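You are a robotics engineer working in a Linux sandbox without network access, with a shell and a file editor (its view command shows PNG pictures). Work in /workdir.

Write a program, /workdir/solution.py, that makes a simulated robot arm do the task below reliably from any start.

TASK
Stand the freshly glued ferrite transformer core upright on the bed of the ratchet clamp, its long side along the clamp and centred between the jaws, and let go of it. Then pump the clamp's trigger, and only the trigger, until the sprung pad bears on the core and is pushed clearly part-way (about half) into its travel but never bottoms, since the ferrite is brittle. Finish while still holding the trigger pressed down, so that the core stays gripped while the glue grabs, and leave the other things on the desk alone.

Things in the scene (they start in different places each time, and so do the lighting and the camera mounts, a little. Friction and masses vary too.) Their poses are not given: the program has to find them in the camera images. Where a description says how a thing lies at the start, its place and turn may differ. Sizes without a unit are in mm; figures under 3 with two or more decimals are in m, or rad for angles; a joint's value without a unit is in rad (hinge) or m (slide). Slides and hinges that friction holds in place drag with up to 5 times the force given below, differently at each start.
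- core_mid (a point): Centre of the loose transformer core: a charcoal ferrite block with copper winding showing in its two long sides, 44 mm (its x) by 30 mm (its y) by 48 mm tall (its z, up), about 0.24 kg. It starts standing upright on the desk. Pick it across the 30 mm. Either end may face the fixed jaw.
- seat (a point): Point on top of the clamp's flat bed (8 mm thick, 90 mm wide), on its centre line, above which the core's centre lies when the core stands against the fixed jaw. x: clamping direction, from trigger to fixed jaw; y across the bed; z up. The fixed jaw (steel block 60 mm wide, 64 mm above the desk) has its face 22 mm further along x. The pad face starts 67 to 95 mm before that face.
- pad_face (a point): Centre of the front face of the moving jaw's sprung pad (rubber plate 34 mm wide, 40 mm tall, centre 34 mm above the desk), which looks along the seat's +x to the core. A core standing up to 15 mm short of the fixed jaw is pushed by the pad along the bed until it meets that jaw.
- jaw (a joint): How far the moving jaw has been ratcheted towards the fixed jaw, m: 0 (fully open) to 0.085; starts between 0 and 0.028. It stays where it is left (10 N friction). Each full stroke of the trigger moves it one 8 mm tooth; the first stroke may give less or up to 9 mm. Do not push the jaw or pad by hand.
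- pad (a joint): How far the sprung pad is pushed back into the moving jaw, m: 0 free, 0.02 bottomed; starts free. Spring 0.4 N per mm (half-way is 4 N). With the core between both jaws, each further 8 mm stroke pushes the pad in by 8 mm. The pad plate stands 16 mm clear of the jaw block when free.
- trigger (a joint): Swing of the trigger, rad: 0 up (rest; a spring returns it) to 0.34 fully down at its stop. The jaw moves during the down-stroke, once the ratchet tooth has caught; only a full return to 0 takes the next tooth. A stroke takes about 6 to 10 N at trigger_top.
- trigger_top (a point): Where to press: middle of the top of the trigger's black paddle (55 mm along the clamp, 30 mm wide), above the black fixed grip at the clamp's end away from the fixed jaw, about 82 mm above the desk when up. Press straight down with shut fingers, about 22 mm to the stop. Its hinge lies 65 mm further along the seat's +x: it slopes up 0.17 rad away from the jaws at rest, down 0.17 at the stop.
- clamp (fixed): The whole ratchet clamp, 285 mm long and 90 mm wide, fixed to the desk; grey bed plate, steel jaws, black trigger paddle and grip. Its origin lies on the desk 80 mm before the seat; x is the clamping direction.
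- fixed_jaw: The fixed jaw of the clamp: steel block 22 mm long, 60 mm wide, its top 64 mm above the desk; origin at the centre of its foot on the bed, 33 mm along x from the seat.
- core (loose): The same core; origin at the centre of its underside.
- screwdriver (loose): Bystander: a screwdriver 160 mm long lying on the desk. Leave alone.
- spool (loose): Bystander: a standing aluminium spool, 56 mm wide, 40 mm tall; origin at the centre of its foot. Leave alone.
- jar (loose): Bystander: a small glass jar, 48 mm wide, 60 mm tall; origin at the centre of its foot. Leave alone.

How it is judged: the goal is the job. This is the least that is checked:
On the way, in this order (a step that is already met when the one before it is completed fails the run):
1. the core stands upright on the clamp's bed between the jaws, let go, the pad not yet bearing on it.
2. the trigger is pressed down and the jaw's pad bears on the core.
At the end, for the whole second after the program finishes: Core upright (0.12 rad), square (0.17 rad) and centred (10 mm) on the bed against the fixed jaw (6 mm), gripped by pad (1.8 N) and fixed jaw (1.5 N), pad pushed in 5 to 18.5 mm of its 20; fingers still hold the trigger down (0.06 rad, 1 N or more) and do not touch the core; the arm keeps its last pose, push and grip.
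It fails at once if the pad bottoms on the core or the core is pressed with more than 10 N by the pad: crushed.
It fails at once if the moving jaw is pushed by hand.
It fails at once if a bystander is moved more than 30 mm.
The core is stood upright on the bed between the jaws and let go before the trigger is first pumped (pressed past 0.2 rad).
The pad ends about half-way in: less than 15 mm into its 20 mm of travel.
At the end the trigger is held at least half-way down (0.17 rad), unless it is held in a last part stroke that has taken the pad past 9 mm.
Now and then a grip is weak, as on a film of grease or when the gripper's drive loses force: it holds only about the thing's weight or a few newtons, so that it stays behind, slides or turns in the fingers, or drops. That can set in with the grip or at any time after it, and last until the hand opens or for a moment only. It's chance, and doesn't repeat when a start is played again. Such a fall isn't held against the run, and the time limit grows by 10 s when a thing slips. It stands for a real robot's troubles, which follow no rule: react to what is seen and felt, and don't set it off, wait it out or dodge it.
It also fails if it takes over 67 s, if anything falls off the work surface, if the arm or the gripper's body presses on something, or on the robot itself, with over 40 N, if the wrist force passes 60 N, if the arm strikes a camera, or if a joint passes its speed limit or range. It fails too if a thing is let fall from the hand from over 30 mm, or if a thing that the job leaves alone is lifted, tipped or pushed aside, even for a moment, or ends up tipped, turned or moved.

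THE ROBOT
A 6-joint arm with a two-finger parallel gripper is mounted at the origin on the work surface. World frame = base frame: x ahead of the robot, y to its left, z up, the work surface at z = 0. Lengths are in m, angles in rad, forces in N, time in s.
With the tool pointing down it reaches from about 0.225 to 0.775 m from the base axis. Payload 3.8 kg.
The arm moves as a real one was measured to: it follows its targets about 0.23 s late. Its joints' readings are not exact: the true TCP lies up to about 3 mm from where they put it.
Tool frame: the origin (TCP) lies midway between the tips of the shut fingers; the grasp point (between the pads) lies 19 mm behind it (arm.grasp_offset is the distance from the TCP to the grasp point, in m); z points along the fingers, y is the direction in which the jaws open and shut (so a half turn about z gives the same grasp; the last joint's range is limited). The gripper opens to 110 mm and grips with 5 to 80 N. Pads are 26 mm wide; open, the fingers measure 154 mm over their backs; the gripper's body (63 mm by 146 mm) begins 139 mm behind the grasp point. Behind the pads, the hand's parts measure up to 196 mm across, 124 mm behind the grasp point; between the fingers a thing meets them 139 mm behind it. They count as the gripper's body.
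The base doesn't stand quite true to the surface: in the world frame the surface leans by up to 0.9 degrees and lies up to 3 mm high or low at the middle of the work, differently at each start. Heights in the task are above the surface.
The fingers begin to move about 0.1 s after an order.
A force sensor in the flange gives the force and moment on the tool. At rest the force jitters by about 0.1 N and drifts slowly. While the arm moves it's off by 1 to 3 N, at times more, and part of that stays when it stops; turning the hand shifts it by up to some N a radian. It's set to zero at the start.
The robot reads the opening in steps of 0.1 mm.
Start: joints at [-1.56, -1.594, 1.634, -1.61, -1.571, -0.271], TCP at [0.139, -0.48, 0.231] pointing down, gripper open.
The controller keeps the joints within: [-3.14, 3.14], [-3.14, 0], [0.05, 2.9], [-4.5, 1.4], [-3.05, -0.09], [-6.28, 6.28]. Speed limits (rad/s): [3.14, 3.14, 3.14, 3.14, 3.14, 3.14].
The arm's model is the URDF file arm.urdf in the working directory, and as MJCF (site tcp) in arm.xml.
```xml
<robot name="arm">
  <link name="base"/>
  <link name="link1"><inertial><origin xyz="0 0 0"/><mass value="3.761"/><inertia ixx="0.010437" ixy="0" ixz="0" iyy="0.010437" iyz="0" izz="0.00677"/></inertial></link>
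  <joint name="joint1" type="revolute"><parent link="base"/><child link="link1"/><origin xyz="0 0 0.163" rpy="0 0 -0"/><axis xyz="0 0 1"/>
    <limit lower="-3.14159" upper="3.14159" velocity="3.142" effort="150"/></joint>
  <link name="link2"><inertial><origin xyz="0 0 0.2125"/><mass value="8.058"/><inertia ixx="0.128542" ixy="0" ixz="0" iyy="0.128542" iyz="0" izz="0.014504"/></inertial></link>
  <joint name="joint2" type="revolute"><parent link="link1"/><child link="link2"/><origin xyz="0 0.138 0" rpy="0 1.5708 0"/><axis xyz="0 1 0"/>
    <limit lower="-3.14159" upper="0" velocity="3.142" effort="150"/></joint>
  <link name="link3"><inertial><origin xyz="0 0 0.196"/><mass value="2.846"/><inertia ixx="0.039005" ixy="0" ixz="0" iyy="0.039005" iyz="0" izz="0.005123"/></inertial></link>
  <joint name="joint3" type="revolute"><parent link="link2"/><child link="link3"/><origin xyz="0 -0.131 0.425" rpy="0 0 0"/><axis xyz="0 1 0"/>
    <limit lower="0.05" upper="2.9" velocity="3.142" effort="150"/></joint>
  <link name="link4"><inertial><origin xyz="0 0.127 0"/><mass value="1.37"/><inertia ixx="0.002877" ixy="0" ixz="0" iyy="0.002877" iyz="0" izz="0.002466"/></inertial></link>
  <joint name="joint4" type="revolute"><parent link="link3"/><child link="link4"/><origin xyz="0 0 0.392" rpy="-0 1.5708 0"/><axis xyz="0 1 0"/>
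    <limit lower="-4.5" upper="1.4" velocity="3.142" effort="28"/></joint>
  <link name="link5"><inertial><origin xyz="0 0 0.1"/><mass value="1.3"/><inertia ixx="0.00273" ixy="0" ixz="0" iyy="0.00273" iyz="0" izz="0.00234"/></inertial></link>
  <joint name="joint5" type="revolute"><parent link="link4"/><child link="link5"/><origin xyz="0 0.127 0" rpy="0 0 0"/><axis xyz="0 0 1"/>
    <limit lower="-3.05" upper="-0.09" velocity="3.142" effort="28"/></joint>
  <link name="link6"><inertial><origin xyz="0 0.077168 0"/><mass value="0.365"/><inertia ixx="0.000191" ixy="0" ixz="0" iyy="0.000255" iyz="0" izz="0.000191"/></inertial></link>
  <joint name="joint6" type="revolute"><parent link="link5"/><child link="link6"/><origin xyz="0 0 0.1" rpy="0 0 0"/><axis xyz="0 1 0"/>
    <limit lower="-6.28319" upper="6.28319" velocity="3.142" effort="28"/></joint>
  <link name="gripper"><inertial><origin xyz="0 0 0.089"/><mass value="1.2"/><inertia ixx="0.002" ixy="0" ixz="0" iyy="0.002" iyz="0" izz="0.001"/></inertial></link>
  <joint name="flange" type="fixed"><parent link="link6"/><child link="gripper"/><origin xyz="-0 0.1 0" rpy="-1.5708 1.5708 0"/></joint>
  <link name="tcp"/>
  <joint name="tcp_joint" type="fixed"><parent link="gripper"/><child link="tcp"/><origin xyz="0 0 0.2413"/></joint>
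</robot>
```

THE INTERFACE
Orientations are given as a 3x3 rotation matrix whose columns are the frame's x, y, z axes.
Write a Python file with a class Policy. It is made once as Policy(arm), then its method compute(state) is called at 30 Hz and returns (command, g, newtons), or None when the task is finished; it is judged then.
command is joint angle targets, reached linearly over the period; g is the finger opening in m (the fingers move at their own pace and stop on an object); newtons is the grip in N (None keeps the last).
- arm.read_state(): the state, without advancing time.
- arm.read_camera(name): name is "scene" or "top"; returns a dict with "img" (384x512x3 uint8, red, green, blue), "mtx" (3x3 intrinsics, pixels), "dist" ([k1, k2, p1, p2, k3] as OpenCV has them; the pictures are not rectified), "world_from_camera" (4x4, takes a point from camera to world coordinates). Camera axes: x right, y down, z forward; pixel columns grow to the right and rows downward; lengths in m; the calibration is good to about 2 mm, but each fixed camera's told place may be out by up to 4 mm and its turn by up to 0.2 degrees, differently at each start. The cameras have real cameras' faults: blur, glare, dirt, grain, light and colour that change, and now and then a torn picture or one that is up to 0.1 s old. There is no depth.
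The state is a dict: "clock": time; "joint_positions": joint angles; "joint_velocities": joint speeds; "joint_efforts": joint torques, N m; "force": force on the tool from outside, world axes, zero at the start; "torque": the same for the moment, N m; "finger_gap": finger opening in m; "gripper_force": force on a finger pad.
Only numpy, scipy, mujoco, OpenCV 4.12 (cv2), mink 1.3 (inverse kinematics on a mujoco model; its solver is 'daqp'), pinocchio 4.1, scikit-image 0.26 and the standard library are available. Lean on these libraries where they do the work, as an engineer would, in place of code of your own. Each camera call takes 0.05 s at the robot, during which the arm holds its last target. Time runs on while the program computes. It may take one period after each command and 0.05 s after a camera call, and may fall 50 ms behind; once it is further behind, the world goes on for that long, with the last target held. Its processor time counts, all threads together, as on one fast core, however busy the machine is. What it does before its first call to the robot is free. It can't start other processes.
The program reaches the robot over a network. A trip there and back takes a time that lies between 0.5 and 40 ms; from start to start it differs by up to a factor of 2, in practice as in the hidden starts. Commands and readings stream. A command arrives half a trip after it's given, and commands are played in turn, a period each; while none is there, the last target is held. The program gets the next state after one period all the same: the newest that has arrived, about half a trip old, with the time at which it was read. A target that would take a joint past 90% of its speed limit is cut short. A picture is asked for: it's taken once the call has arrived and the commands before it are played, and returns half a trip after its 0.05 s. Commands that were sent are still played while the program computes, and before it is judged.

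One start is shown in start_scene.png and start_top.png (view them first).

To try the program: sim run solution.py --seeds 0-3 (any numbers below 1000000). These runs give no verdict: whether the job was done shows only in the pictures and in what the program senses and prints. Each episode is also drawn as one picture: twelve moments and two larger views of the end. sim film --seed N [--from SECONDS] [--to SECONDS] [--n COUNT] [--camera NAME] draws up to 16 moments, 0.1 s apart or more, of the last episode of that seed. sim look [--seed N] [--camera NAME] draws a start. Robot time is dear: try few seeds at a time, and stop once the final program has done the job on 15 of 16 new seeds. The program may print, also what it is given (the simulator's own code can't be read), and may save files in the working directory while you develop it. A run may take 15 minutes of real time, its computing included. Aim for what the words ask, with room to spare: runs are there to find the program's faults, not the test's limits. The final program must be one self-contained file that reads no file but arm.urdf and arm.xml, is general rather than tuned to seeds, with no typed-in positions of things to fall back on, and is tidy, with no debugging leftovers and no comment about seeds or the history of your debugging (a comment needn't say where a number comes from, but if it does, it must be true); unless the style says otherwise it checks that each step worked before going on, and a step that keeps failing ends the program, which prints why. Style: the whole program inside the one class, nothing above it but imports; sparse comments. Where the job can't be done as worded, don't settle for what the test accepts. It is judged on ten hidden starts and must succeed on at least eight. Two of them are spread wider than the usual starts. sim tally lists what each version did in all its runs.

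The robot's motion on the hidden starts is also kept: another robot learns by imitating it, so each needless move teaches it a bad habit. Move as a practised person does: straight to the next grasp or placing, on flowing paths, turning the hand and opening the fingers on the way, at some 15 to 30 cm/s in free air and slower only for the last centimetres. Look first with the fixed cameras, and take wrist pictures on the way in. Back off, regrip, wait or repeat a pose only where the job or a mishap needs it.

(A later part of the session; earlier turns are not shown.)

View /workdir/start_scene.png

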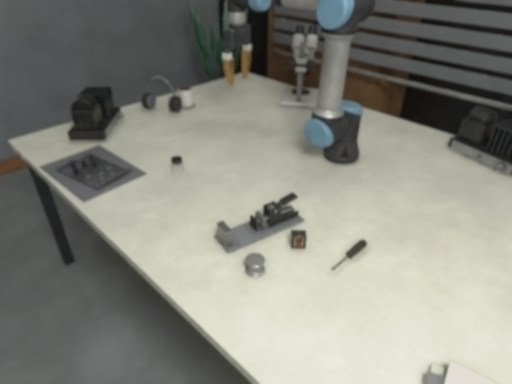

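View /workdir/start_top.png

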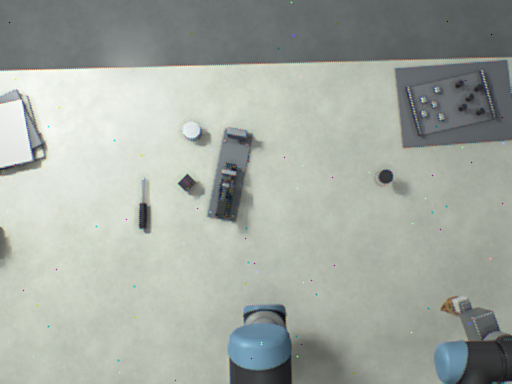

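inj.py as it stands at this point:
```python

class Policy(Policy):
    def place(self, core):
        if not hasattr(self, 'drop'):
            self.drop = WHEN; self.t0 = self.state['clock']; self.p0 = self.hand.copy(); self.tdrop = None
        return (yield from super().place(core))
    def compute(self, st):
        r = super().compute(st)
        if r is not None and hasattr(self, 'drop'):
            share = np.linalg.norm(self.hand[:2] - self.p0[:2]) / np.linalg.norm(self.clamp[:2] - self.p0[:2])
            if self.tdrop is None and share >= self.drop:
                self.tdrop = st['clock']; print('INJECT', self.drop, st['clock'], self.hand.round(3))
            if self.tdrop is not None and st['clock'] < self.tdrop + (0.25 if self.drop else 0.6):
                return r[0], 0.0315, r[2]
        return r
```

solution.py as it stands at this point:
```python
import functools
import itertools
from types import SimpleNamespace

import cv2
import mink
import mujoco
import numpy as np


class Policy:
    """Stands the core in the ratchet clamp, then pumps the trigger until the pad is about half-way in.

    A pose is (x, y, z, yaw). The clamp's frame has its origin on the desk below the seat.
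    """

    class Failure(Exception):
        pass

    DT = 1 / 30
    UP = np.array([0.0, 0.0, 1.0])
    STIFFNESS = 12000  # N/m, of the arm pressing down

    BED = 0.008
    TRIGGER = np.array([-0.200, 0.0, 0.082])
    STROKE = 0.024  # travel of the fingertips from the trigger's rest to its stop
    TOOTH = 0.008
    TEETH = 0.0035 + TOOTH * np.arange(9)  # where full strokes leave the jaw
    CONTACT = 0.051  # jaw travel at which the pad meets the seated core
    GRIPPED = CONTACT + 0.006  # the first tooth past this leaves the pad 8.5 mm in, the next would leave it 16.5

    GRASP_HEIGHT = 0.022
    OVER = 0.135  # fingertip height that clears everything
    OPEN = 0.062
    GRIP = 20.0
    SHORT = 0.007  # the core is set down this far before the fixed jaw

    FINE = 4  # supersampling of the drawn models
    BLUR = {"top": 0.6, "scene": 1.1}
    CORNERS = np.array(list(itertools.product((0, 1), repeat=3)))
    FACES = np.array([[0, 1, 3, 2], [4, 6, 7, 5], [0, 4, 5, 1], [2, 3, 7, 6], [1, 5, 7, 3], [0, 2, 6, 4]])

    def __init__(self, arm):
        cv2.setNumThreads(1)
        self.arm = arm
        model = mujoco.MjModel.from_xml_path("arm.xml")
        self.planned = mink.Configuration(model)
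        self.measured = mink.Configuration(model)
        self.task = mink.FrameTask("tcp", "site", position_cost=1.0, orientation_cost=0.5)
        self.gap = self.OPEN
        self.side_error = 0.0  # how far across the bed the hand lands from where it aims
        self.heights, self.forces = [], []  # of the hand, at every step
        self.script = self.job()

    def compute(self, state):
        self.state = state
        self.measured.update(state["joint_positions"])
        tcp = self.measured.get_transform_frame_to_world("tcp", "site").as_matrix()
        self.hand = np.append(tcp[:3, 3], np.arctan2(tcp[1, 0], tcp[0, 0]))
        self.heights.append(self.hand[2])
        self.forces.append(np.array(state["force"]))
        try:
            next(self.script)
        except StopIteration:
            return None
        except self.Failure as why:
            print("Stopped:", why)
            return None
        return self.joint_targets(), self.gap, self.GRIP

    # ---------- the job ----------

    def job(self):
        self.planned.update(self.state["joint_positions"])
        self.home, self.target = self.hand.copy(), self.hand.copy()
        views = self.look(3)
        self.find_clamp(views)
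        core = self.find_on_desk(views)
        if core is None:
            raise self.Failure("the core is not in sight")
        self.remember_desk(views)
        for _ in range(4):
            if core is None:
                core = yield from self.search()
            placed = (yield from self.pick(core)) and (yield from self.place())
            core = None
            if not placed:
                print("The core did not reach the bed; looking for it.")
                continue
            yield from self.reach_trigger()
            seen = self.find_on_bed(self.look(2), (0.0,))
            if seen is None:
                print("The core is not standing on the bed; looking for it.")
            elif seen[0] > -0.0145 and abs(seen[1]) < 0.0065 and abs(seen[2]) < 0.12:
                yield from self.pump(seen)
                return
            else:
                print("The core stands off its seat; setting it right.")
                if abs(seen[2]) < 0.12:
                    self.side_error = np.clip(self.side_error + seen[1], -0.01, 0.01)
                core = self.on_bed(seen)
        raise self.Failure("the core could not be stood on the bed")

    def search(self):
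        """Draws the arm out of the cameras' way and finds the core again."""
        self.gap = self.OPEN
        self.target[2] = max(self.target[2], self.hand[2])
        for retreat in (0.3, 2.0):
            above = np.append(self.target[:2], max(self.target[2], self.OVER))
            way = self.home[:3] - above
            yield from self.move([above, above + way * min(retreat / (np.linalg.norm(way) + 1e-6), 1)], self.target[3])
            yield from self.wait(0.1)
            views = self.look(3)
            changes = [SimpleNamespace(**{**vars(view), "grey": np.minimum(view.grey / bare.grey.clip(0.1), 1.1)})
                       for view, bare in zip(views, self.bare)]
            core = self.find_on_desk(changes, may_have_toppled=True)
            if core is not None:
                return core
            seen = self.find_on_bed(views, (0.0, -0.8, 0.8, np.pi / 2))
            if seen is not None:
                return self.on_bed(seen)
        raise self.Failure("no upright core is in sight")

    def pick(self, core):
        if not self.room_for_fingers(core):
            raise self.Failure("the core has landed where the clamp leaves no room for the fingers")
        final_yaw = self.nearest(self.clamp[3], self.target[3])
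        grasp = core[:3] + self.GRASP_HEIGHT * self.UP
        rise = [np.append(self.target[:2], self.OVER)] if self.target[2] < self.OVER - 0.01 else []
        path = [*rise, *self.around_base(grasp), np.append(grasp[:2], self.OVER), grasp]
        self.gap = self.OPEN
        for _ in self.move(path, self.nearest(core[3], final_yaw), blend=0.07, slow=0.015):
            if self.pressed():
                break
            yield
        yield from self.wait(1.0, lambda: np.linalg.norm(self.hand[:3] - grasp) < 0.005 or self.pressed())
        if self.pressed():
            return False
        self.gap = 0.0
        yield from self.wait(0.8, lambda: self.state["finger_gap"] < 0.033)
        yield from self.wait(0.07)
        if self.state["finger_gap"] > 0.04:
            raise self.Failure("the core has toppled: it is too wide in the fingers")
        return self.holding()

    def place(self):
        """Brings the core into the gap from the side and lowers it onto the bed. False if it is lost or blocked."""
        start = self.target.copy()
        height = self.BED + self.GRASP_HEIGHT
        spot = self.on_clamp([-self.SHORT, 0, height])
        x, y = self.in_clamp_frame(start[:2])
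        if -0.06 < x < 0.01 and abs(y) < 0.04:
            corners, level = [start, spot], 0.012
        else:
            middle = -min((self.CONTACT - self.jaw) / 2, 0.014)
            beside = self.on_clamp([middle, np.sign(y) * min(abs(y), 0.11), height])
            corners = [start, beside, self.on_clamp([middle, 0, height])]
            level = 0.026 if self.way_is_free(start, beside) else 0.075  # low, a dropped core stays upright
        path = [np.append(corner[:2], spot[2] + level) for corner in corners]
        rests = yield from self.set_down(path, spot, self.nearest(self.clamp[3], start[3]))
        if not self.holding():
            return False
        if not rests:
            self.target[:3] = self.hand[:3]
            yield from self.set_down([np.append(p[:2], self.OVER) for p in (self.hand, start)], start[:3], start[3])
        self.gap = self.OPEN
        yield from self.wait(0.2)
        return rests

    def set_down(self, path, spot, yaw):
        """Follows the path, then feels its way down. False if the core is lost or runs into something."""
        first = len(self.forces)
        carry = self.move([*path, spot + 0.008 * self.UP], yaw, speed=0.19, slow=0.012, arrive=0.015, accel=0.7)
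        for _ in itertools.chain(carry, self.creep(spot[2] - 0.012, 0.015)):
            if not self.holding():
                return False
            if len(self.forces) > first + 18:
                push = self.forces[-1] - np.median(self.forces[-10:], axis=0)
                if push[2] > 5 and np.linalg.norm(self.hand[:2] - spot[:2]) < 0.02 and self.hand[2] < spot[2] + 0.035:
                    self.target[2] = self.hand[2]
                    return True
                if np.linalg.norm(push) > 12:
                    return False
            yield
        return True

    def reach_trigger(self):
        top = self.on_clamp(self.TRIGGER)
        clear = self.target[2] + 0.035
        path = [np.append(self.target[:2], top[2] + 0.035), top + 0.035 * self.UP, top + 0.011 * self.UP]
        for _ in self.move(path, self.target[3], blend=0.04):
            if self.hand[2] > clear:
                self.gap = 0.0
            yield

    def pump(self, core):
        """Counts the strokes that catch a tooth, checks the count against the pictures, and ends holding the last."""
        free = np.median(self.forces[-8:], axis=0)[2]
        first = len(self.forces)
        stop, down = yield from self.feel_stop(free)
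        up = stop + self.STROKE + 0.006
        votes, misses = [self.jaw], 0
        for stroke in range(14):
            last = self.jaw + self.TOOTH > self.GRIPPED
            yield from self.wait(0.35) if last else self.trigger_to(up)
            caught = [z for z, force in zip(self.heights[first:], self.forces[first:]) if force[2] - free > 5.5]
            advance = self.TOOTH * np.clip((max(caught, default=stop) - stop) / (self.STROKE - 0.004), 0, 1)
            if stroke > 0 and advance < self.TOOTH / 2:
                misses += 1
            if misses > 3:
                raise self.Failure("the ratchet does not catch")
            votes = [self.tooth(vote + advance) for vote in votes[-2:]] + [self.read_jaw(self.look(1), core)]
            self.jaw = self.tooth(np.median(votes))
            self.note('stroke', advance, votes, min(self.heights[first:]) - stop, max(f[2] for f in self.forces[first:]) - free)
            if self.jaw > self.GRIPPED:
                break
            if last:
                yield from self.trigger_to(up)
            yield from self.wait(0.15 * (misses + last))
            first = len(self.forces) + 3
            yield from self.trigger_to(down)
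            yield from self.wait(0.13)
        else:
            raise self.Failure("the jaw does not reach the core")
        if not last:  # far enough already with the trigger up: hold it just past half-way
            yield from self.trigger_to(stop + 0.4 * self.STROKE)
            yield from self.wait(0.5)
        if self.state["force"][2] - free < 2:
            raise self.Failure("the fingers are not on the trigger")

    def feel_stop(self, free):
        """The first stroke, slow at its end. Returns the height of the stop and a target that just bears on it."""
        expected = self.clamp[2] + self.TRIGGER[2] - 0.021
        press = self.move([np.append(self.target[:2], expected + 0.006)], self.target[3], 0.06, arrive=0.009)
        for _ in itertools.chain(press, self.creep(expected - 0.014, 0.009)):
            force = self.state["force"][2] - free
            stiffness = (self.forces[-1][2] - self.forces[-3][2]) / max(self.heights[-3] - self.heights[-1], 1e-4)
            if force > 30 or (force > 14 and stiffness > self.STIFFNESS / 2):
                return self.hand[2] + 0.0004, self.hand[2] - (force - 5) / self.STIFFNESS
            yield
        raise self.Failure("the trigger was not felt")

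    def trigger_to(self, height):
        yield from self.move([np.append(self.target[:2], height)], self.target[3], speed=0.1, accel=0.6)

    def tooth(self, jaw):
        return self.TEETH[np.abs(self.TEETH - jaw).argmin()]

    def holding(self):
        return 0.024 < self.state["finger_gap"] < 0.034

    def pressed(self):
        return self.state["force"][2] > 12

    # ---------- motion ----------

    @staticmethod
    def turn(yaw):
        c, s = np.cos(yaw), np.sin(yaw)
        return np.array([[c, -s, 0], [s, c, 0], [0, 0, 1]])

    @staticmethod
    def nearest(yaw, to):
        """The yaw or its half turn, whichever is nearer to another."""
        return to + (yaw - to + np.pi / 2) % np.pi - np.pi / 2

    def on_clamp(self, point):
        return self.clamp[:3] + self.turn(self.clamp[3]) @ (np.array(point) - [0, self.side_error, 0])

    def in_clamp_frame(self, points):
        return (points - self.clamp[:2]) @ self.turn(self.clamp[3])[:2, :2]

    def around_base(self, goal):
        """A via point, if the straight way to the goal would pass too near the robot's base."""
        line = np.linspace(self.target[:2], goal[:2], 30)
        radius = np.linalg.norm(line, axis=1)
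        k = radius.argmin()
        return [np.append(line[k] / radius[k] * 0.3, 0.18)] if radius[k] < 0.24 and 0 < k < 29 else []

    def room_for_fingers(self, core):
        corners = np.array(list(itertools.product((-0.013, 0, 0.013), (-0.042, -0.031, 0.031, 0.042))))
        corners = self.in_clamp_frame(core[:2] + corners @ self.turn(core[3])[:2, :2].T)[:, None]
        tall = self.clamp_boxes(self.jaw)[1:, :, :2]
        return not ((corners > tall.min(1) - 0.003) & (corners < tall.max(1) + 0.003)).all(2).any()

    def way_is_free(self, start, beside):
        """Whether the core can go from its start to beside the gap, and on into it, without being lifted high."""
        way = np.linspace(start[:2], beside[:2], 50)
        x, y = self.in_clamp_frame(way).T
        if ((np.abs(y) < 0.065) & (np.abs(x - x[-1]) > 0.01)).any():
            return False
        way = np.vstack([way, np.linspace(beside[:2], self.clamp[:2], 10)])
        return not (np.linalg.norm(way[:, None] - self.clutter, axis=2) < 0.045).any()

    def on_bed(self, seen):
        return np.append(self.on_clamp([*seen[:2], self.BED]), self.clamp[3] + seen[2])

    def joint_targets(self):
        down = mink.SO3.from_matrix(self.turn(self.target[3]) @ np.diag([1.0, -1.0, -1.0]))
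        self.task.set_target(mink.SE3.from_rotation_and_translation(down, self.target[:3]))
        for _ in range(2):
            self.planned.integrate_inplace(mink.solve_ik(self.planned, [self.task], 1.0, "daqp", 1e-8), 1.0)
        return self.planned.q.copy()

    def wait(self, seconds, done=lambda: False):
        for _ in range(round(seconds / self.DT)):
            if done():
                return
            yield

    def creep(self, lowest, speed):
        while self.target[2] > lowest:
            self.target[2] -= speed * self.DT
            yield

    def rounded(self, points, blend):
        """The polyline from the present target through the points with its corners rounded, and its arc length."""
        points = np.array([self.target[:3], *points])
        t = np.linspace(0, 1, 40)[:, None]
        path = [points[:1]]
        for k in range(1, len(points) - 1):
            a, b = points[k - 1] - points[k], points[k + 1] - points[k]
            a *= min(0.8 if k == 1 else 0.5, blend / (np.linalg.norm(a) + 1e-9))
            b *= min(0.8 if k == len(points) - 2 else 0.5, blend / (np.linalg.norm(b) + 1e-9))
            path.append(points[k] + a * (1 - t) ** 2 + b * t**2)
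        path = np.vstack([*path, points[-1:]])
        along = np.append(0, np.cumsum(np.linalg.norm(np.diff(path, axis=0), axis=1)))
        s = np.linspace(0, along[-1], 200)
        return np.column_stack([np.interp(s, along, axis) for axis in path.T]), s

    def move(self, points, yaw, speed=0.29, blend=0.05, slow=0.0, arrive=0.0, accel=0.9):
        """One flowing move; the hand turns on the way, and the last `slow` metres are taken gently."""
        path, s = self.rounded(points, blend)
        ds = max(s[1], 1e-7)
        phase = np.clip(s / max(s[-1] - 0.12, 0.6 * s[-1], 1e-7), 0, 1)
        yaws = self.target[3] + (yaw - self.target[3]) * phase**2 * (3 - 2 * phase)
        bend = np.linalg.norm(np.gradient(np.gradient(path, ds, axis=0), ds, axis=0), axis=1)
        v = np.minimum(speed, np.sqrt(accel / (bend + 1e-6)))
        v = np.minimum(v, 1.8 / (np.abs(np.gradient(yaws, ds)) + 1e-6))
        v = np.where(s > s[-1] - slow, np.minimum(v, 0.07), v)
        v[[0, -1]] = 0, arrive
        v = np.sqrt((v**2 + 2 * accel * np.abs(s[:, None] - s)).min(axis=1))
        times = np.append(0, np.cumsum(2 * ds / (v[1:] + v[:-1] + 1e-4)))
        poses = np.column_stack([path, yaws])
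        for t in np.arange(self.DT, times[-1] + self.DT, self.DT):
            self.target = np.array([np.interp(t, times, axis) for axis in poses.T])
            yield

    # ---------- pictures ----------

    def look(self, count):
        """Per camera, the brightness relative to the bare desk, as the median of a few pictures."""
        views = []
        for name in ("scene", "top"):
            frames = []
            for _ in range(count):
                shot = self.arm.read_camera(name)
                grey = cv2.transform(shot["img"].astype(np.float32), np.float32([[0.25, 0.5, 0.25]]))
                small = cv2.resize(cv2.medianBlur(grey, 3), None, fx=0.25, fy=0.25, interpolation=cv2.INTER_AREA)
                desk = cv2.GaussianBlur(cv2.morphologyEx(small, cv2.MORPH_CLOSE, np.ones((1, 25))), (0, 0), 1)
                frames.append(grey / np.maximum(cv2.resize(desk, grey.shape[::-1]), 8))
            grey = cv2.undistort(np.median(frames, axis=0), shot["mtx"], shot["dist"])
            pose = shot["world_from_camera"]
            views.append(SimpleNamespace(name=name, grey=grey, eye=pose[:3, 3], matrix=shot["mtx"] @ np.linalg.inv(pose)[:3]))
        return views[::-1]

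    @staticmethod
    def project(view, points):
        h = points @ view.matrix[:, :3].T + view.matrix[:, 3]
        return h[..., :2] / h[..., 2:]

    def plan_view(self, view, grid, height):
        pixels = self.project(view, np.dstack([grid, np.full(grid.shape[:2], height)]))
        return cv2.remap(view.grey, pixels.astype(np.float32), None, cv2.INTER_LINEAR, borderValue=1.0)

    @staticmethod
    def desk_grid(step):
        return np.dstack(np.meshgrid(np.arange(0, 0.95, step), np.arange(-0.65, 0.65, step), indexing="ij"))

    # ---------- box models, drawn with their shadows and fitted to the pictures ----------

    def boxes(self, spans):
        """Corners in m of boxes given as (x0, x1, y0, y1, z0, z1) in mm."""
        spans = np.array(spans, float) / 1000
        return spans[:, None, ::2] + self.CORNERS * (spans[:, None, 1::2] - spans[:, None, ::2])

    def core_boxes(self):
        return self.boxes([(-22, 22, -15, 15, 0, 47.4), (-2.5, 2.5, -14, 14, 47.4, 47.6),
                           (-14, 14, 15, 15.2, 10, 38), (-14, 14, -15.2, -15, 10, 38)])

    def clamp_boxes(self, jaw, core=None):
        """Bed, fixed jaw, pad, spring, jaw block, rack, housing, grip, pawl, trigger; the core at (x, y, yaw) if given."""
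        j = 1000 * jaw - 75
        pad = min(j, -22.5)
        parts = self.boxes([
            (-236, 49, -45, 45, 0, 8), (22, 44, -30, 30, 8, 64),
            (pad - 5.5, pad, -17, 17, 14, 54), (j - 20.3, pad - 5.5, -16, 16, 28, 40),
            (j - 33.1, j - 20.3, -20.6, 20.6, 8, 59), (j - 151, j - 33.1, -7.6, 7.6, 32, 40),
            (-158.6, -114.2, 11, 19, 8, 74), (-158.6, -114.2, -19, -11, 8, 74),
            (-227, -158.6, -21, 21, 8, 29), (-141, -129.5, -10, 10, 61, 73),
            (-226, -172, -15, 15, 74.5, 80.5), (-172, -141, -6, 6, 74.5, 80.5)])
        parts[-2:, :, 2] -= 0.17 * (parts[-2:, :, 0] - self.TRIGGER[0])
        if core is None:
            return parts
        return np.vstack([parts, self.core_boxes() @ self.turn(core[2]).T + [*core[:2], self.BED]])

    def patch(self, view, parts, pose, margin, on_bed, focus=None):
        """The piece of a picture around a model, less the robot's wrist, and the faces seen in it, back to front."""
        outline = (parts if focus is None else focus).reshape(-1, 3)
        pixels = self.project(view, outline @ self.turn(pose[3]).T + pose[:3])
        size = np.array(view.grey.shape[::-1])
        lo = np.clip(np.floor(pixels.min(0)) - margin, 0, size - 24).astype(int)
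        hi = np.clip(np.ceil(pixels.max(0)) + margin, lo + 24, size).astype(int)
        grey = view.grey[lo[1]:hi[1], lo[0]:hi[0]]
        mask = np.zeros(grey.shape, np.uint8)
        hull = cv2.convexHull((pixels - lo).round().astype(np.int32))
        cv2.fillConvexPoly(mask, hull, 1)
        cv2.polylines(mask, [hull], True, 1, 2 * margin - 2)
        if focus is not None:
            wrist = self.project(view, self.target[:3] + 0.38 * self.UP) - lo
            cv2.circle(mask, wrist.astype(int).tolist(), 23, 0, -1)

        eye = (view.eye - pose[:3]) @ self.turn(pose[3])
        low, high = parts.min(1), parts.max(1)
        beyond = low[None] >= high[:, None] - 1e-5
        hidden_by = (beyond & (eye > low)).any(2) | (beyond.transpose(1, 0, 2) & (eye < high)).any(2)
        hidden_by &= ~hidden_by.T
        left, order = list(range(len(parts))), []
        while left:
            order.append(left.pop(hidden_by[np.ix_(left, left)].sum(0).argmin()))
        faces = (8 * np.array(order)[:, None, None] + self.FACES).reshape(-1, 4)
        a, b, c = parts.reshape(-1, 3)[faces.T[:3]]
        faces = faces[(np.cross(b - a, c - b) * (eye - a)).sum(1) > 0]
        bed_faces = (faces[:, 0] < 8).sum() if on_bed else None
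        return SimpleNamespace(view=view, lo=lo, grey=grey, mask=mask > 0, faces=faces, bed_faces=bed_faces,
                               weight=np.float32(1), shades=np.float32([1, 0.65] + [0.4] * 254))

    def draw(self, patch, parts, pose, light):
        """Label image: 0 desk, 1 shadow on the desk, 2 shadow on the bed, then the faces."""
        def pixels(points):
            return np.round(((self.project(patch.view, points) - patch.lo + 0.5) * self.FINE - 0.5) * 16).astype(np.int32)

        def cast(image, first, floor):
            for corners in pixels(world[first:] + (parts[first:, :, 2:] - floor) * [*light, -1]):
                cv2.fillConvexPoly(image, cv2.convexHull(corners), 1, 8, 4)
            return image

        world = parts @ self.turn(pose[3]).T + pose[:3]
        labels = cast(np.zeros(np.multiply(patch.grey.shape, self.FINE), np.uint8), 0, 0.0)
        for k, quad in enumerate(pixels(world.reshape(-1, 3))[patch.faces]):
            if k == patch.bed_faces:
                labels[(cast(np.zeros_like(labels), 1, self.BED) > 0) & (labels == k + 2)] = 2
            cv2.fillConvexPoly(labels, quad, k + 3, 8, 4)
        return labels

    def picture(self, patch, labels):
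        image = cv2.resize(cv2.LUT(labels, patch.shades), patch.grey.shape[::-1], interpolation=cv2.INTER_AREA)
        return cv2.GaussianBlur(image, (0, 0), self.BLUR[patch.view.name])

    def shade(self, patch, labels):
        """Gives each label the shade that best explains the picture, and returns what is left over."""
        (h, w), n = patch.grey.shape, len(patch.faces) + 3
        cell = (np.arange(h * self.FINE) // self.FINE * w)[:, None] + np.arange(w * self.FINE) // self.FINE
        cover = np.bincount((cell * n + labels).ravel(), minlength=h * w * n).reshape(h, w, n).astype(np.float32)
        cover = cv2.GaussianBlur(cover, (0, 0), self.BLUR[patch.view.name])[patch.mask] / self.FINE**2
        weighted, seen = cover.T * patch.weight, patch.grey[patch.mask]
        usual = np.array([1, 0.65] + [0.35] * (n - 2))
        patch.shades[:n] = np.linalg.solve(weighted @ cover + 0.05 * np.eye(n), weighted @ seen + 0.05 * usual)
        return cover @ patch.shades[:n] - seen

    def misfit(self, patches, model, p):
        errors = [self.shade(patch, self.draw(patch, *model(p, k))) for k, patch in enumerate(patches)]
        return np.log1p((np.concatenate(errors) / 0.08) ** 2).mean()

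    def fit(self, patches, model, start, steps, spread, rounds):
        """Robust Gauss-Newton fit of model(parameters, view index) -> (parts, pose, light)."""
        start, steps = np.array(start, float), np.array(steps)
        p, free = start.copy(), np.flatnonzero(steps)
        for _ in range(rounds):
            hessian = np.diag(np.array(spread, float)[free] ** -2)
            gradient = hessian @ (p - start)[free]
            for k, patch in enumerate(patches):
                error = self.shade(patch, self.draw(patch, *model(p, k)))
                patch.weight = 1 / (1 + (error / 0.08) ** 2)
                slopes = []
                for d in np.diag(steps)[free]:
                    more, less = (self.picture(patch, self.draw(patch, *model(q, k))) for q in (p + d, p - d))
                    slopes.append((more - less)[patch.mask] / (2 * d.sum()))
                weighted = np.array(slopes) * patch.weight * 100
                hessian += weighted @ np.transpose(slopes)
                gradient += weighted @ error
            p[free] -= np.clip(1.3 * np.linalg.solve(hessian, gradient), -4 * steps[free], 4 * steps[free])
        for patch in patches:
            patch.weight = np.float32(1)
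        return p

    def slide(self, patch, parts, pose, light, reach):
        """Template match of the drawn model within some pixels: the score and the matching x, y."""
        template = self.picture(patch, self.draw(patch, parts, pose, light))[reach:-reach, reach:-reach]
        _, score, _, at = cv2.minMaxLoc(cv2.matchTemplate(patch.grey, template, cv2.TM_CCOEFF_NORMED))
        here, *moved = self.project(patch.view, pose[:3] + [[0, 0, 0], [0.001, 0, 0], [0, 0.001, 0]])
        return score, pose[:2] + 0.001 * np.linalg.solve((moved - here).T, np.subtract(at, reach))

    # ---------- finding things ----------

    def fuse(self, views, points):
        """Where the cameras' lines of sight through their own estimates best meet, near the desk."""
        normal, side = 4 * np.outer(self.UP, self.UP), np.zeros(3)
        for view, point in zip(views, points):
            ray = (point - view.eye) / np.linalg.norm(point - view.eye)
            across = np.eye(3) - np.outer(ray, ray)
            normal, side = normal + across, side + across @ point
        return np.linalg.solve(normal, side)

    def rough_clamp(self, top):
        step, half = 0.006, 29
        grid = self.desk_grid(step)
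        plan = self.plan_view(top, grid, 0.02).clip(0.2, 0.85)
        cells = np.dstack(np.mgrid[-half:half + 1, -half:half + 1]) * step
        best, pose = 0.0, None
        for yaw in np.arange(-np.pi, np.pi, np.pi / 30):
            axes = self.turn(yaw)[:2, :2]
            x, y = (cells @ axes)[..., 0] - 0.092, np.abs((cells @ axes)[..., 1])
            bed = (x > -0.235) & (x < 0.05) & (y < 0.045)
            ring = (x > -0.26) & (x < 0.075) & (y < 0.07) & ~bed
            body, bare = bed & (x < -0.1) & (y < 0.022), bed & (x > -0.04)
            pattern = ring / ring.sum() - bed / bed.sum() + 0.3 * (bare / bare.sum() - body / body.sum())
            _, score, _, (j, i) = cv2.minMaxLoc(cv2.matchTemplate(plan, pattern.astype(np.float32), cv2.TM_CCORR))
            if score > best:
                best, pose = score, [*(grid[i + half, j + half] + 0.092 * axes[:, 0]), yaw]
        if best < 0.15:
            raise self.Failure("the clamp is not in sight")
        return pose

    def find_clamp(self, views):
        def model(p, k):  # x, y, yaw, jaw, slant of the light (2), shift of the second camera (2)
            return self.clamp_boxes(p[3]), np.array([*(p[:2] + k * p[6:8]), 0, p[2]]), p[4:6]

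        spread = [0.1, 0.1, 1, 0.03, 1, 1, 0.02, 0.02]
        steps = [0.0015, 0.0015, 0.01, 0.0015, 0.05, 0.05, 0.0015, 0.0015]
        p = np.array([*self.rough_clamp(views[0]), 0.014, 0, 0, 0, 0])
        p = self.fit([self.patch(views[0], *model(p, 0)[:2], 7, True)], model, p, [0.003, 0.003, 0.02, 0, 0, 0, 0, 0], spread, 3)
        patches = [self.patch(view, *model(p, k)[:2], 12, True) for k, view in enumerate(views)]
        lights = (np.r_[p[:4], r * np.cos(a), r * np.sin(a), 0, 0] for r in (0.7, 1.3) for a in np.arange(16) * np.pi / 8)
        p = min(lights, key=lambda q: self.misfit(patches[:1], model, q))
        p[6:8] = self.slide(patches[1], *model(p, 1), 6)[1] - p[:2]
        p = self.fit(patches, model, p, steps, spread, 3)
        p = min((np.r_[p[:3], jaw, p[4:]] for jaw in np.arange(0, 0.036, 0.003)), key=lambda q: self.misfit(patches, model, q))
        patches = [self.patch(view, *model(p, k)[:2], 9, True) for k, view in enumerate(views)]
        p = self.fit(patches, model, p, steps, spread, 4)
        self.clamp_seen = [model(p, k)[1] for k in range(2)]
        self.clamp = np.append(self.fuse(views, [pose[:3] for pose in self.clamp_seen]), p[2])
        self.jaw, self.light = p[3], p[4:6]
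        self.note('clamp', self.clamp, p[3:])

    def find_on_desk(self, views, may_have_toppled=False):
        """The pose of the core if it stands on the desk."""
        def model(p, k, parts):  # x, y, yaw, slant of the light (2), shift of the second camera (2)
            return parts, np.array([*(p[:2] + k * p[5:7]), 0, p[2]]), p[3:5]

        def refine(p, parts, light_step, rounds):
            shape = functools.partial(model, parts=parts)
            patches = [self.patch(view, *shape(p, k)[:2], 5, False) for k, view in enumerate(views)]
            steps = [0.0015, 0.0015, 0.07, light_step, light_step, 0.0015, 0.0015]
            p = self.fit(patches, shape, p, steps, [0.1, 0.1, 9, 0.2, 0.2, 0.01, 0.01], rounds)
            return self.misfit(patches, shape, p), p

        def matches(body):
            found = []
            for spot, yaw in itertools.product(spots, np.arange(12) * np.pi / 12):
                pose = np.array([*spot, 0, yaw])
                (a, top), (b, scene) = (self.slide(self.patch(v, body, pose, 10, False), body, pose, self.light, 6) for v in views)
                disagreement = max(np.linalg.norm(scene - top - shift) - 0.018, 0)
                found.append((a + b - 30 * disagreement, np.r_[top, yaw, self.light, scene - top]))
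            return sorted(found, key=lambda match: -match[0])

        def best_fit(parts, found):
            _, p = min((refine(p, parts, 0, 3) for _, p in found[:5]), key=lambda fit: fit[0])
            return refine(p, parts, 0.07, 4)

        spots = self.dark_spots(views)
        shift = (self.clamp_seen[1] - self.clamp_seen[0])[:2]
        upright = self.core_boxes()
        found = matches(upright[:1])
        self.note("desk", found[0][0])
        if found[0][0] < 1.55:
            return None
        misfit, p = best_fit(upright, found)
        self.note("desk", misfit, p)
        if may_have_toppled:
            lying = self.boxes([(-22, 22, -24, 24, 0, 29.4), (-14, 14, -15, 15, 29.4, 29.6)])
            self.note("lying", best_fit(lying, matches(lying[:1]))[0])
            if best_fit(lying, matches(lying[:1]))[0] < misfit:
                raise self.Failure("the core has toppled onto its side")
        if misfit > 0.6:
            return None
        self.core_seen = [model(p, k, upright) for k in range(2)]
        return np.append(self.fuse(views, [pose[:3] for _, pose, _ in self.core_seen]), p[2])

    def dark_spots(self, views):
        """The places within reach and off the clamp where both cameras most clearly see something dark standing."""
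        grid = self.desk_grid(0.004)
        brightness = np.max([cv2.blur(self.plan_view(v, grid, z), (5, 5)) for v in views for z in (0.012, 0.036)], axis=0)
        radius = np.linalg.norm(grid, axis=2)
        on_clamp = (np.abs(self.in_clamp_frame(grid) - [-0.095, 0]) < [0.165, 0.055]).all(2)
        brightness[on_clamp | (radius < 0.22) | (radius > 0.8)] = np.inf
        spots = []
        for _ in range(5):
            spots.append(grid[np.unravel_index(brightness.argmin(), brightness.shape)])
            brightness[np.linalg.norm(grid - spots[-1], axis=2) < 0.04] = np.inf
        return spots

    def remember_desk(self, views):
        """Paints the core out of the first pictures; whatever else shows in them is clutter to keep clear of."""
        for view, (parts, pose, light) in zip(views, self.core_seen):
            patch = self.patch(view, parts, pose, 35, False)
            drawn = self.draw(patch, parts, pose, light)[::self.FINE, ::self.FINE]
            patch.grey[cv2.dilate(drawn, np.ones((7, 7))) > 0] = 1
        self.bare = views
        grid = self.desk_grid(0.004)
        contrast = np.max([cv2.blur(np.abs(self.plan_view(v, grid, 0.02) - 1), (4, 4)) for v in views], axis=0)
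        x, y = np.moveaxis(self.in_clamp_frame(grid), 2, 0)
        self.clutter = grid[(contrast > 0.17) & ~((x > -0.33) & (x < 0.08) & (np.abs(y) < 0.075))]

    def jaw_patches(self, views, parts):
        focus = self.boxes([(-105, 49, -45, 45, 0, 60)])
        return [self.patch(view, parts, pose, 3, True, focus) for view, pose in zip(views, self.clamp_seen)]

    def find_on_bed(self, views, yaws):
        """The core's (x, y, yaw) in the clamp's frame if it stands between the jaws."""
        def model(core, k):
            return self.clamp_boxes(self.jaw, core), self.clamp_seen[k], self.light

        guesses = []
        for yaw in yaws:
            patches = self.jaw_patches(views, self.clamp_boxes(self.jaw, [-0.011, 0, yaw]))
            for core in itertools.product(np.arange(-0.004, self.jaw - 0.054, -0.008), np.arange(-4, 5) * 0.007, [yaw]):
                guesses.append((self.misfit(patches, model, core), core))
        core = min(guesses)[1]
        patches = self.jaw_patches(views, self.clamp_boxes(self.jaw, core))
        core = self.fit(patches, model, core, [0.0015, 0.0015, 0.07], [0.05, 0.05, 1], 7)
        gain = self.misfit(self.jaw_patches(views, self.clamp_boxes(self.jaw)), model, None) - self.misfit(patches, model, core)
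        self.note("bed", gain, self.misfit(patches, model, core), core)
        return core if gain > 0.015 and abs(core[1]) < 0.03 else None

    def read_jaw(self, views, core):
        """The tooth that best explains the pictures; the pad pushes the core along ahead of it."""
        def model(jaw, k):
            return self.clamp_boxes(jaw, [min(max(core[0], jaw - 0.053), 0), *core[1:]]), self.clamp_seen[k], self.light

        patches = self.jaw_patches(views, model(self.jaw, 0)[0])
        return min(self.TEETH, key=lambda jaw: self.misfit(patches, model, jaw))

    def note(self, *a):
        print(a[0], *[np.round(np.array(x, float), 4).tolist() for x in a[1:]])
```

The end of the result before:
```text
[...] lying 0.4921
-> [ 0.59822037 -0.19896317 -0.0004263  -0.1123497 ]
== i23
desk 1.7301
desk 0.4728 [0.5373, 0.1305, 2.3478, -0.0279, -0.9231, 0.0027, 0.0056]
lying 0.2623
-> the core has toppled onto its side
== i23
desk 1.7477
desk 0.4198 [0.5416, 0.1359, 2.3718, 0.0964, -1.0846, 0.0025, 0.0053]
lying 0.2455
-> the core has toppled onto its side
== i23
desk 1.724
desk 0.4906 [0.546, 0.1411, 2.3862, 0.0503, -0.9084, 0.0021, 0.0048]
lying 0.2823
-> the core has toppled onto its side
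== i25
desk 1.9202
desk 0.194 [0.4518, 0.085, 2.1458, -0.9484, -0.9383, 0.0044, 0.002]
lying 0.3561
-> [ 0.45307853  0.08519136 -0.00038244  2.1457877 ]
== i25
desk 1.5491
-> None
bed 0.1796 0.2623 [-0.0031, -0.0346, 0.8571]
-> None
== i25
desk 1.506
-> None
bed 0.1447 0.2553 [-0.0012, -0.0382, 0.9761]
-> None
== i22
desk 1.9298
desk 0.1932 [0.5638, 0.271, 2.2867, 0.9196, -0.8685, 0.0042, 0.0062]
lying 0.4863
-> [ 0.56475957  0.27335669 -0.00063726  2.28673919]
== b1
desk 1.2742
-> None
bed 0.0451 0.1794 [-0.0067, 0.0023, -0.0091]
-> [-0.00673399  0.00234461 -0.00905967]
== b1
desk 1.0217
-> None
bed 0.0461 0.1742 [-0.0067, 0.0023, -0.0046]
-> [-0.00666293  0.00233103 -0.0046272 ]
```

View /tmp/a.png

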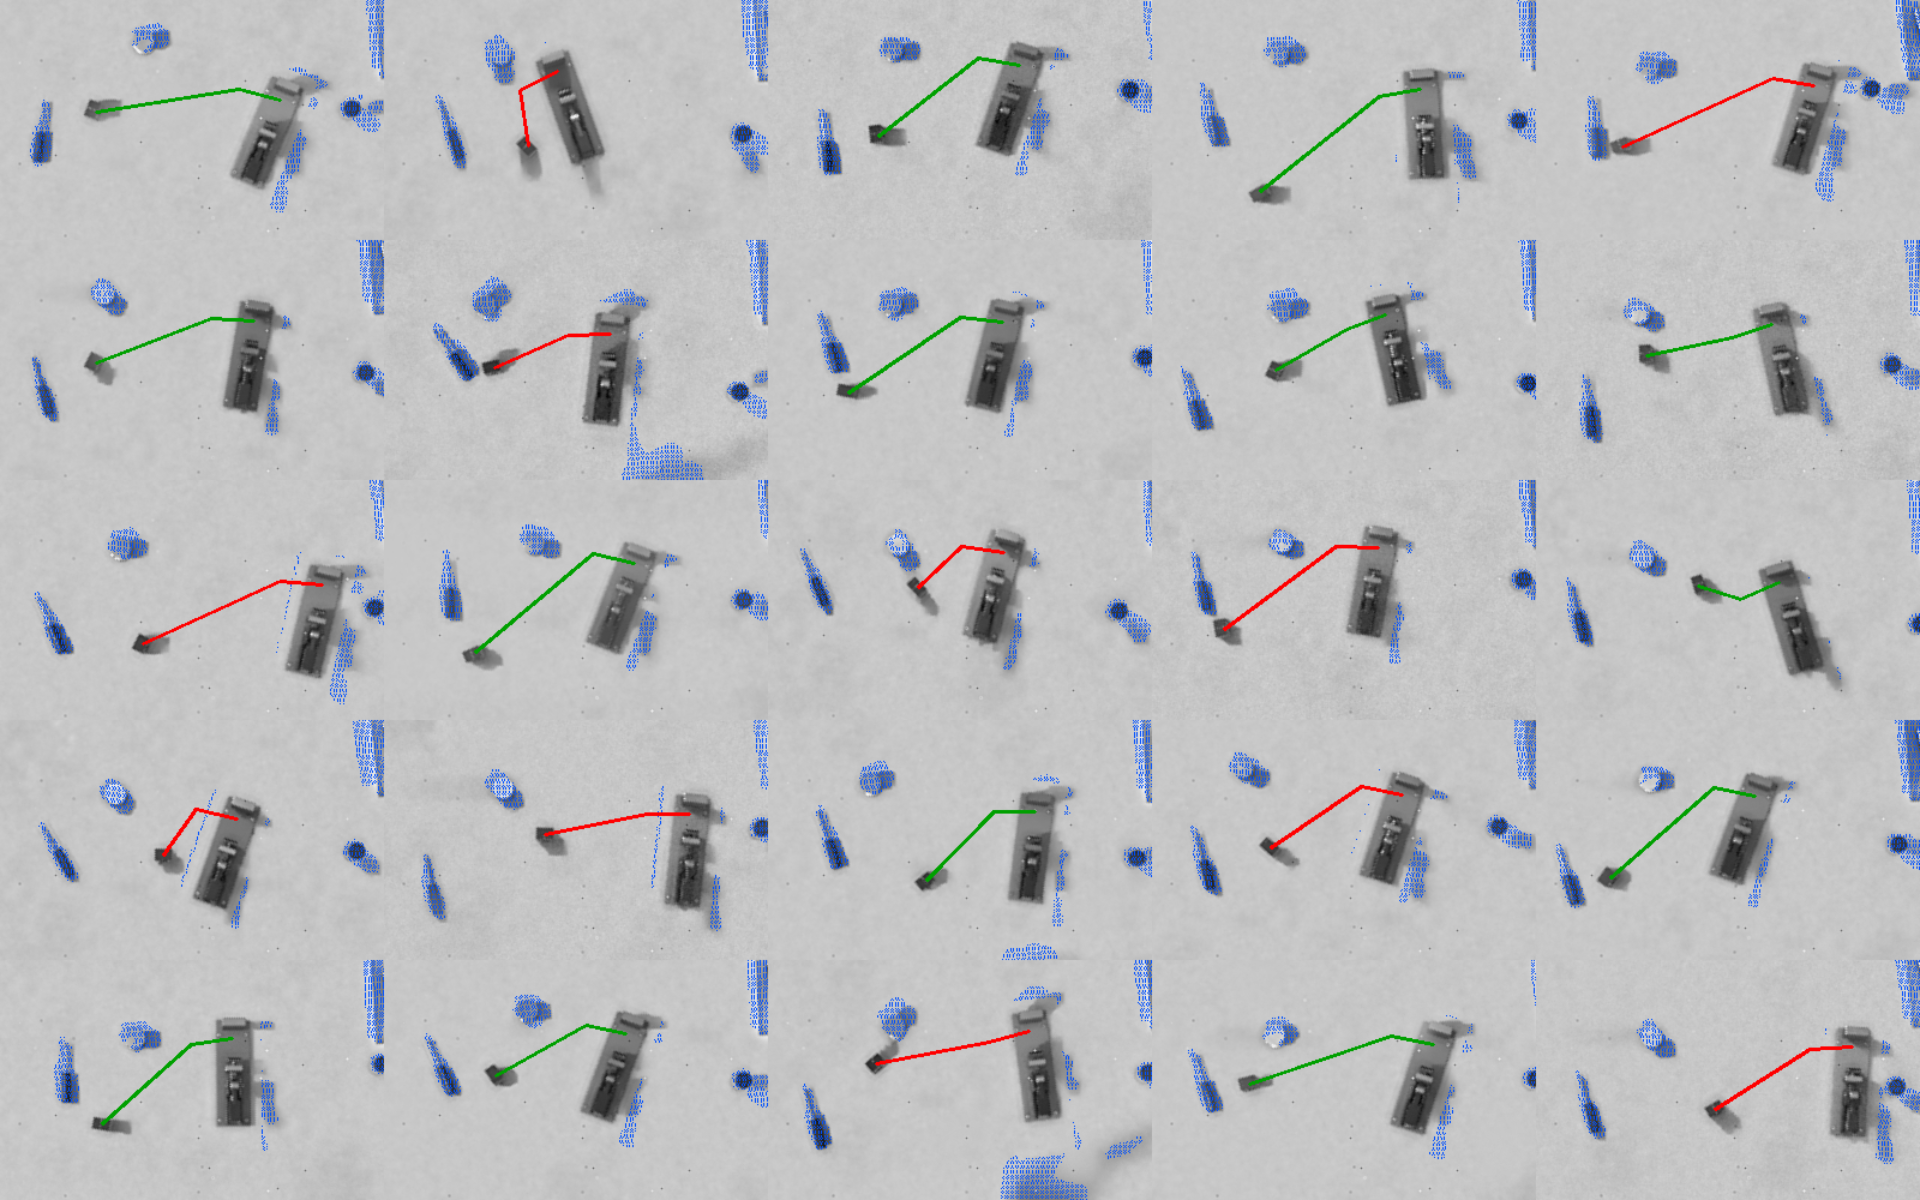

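```bash
cd /workdir; python3 - <<'E'
s=open('solution.py').read()
def rep(a,b):
    global s
    assert s.count(a)==1,(a,s.count(a)); s=s.replace(a,b)
rep("(np.abs(y) < 0.075))]","(np.abs(y) < 0.09))]")
rep("np.sign(y) * min(abs(y), 0.11), height]","np.sign(y) * min(abs(y) + abs(x - middle) / 3, 0.11), height]")
rep("way = np.vstack([way, np.linspace(beside[:2], self.clamp[:2], 10)])","way = np.vstack([way[np.linalg.norm(way - start[:2], axis=1) > 0.02], np.linspace(beside[:2], self.clamp[:2], 10)])")
rep("""        carry = self.move([*path, spot + 0.008 * self.UP], yaw, speed=0.19, slow=0.012, arrive=0.015, accel=0.7)
""","""        blend = [np.clip(path[0][2] - self.target[2] - 0.022, 0.008, 0.05)] + [0.05] * (len(path) - 1)  # lift first
        carry = self.move([*path, spot + 0.008 * self.UP], yaw, 0.19, blend, slow=0.012, arrive=0.015, accel=0.7)
""")
rep("        for k in range(1, len(points) - 1):\n","        for k, reach in enumerate(np.broadcast_to(blend, len(points) - 2), 1):\n")
rep("0.5, blend / (np.linalg.norm(a)","0.5, reach / (np.linalg.norm(a)")
rep("0.5, blend / (np.linalg.norm(b)","0.5, reach / (np.linalg.norm(b)")
rep("s = np.linspace(0, along[-1], 200)","s = np.linspace(0, along[-1], 300)")
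open('solution.py','w').write(s)
E
cat > inj3.py <<'E'

class Policy(Policy):
    def __init__(self, arm):
        super().__init__(arm); self.side_error = -0.009
E
run(){ (cat solution.py; eval "$2"; cat devtail.py) > dev$1.py; sim run dev$1.py --seeds $1 > out$1.txt; mv $(awk '/LOG/{print $2}' out$1.txt) data/k$1.pkl; }
sed -i 's/def place(self, core)/def place(self)/; s/super().place(core)/super().place()/; s/0.25 if self.drop/0.15 if self.drop/' inj.py
run 1 "true" & run 26 "cat inj3.py" & run 23 "sed s/WHEN/0.4/ inj.py" & run 25 "sed s/WHEN/0.85/ inj.py" & wait; cat out{1,26,23,25}.txt | grep -v "stroke 0.008\|LOG\|printed"; python3 plot.py k26 3 17
```

View /tmp/p.png

```text
seed 1: ran (17.59 s, 0.32 s of it while the program computed)
  peaks (forces smoothed over 0.04 s; joint_speed as a share of its limit): {'wrist_N': 24.0, 'joint_speed': 0.48}
    clamp [0.6747, 0.0897, -0.0009, 0.3643] [0.0228, -1.1851, -0.2901, 0.0114, 0.0025]
    desk 1.9513
    desk 0.1626 [0.4754, 0.1631, 0.7451, -1.1655, -0.206, 0.0106, -0.0002]
    bed 0.0484 0.1717 [-0.0065, 0.0024, 0.0043]
    stroke 0.0065 [0.0275, 0.0275] -0.001 23.0446
    stroke 0.0074 [0.0355, 0.0355, 0.0355] 0.0007 9.1811
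seed 1 drawn, picture: /workdir/pics/film_42_1.png
1 run
seed 26: ran (26.36 s, 0.49 s of it while the program computed)
  peaks (forces smoothed over 0.04 s; joint_speed as a share of its limit): {'wrist_N': 24.5, 'joint_speed': 0.29}
    clamp [0.6377, -0.1625, -0.0014, 0.1704] [0.0064, -0.2793, -1.1921, 0.0143, 0.0105]
    desk 1.9322
    desk 0.2513 [0.4614, 0.2521, 1.2232, -0.2758, -0.8576, 0.0159, 0.0054]
    bed 0.2968 0.2364 [-0.0052, 0.0107, -0.0094]
    The core stands off its seat; setting it right.
    bed 0.3296 0.2288 [-0.0072, 0.0006, -0.0349]
    stroke 0.0048 [0.0115, 0.0115] -0.001 24.2315
seed 26 drawn, picture: /workdir/pics/film_41_26.png
1 run
seed 23: ran (10.69 s, 0.5 s of it while the program computed)
  peaks (forces smoothed over 0.04 s; joint_speed as a share of its limit): {'wrist_N': 5.51, 'joint_speed': 0.31}
    clamp [0.6498, -0.1601, -0.0001, -0.3111] [0.0002, 0.208, -1.05, -0.0016, 0.0031]
    desk 1.9423
    desk 0.2286 [0.5406, 0.317, 1.8366, 0.0889, -0.5001, -0.0011, 0.0051]
    INJECT 0.4 6.725 [0.607 0.13  0.056 2.407]
    The core did not reach the bed; looking for it.
    desk 1.8037
    desk 0.4947 [0.616, 0.0645, 2.9745, 0.1212, -0.9964, 0.0026, 0.0017]
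    lying 0.2613
    Stopped: the core has toppled onto its side
seed 23 drawn, picture: /workdir/pics/film_39_23.png
1 run
seed 25: ran (19.6 s, 0.53 s of it while the program computed)
  peaks (forces smoothed over 0.04 s; joint_speed as a share of its limit): {'wrist_N': 30.79, 'joint_speed': 0.34}
    clamp [0.6095, -0.2822, -0.0002, -0.0963] [0.011, -0.7966, -1.1423, 0.0018, 0.0022]
    desk 1.9256
    desk 0.1705 [0.4515, 0.0859, 2.0893, -1.0591, -0.9852, 0.004, 0.0018]
    INJECT 0.85 6.8 [ 0.6   -0.221  0.055  3.044]
    bed 0.4073 0.2323 [-0.0085, 0.0031, 0.0389]
    stroke 0.0017 [0.0115, 0.0115] -0.001 23.6379
seed 25 drawn, picture: /workdir/pics/film_40_25.png
1 run
```

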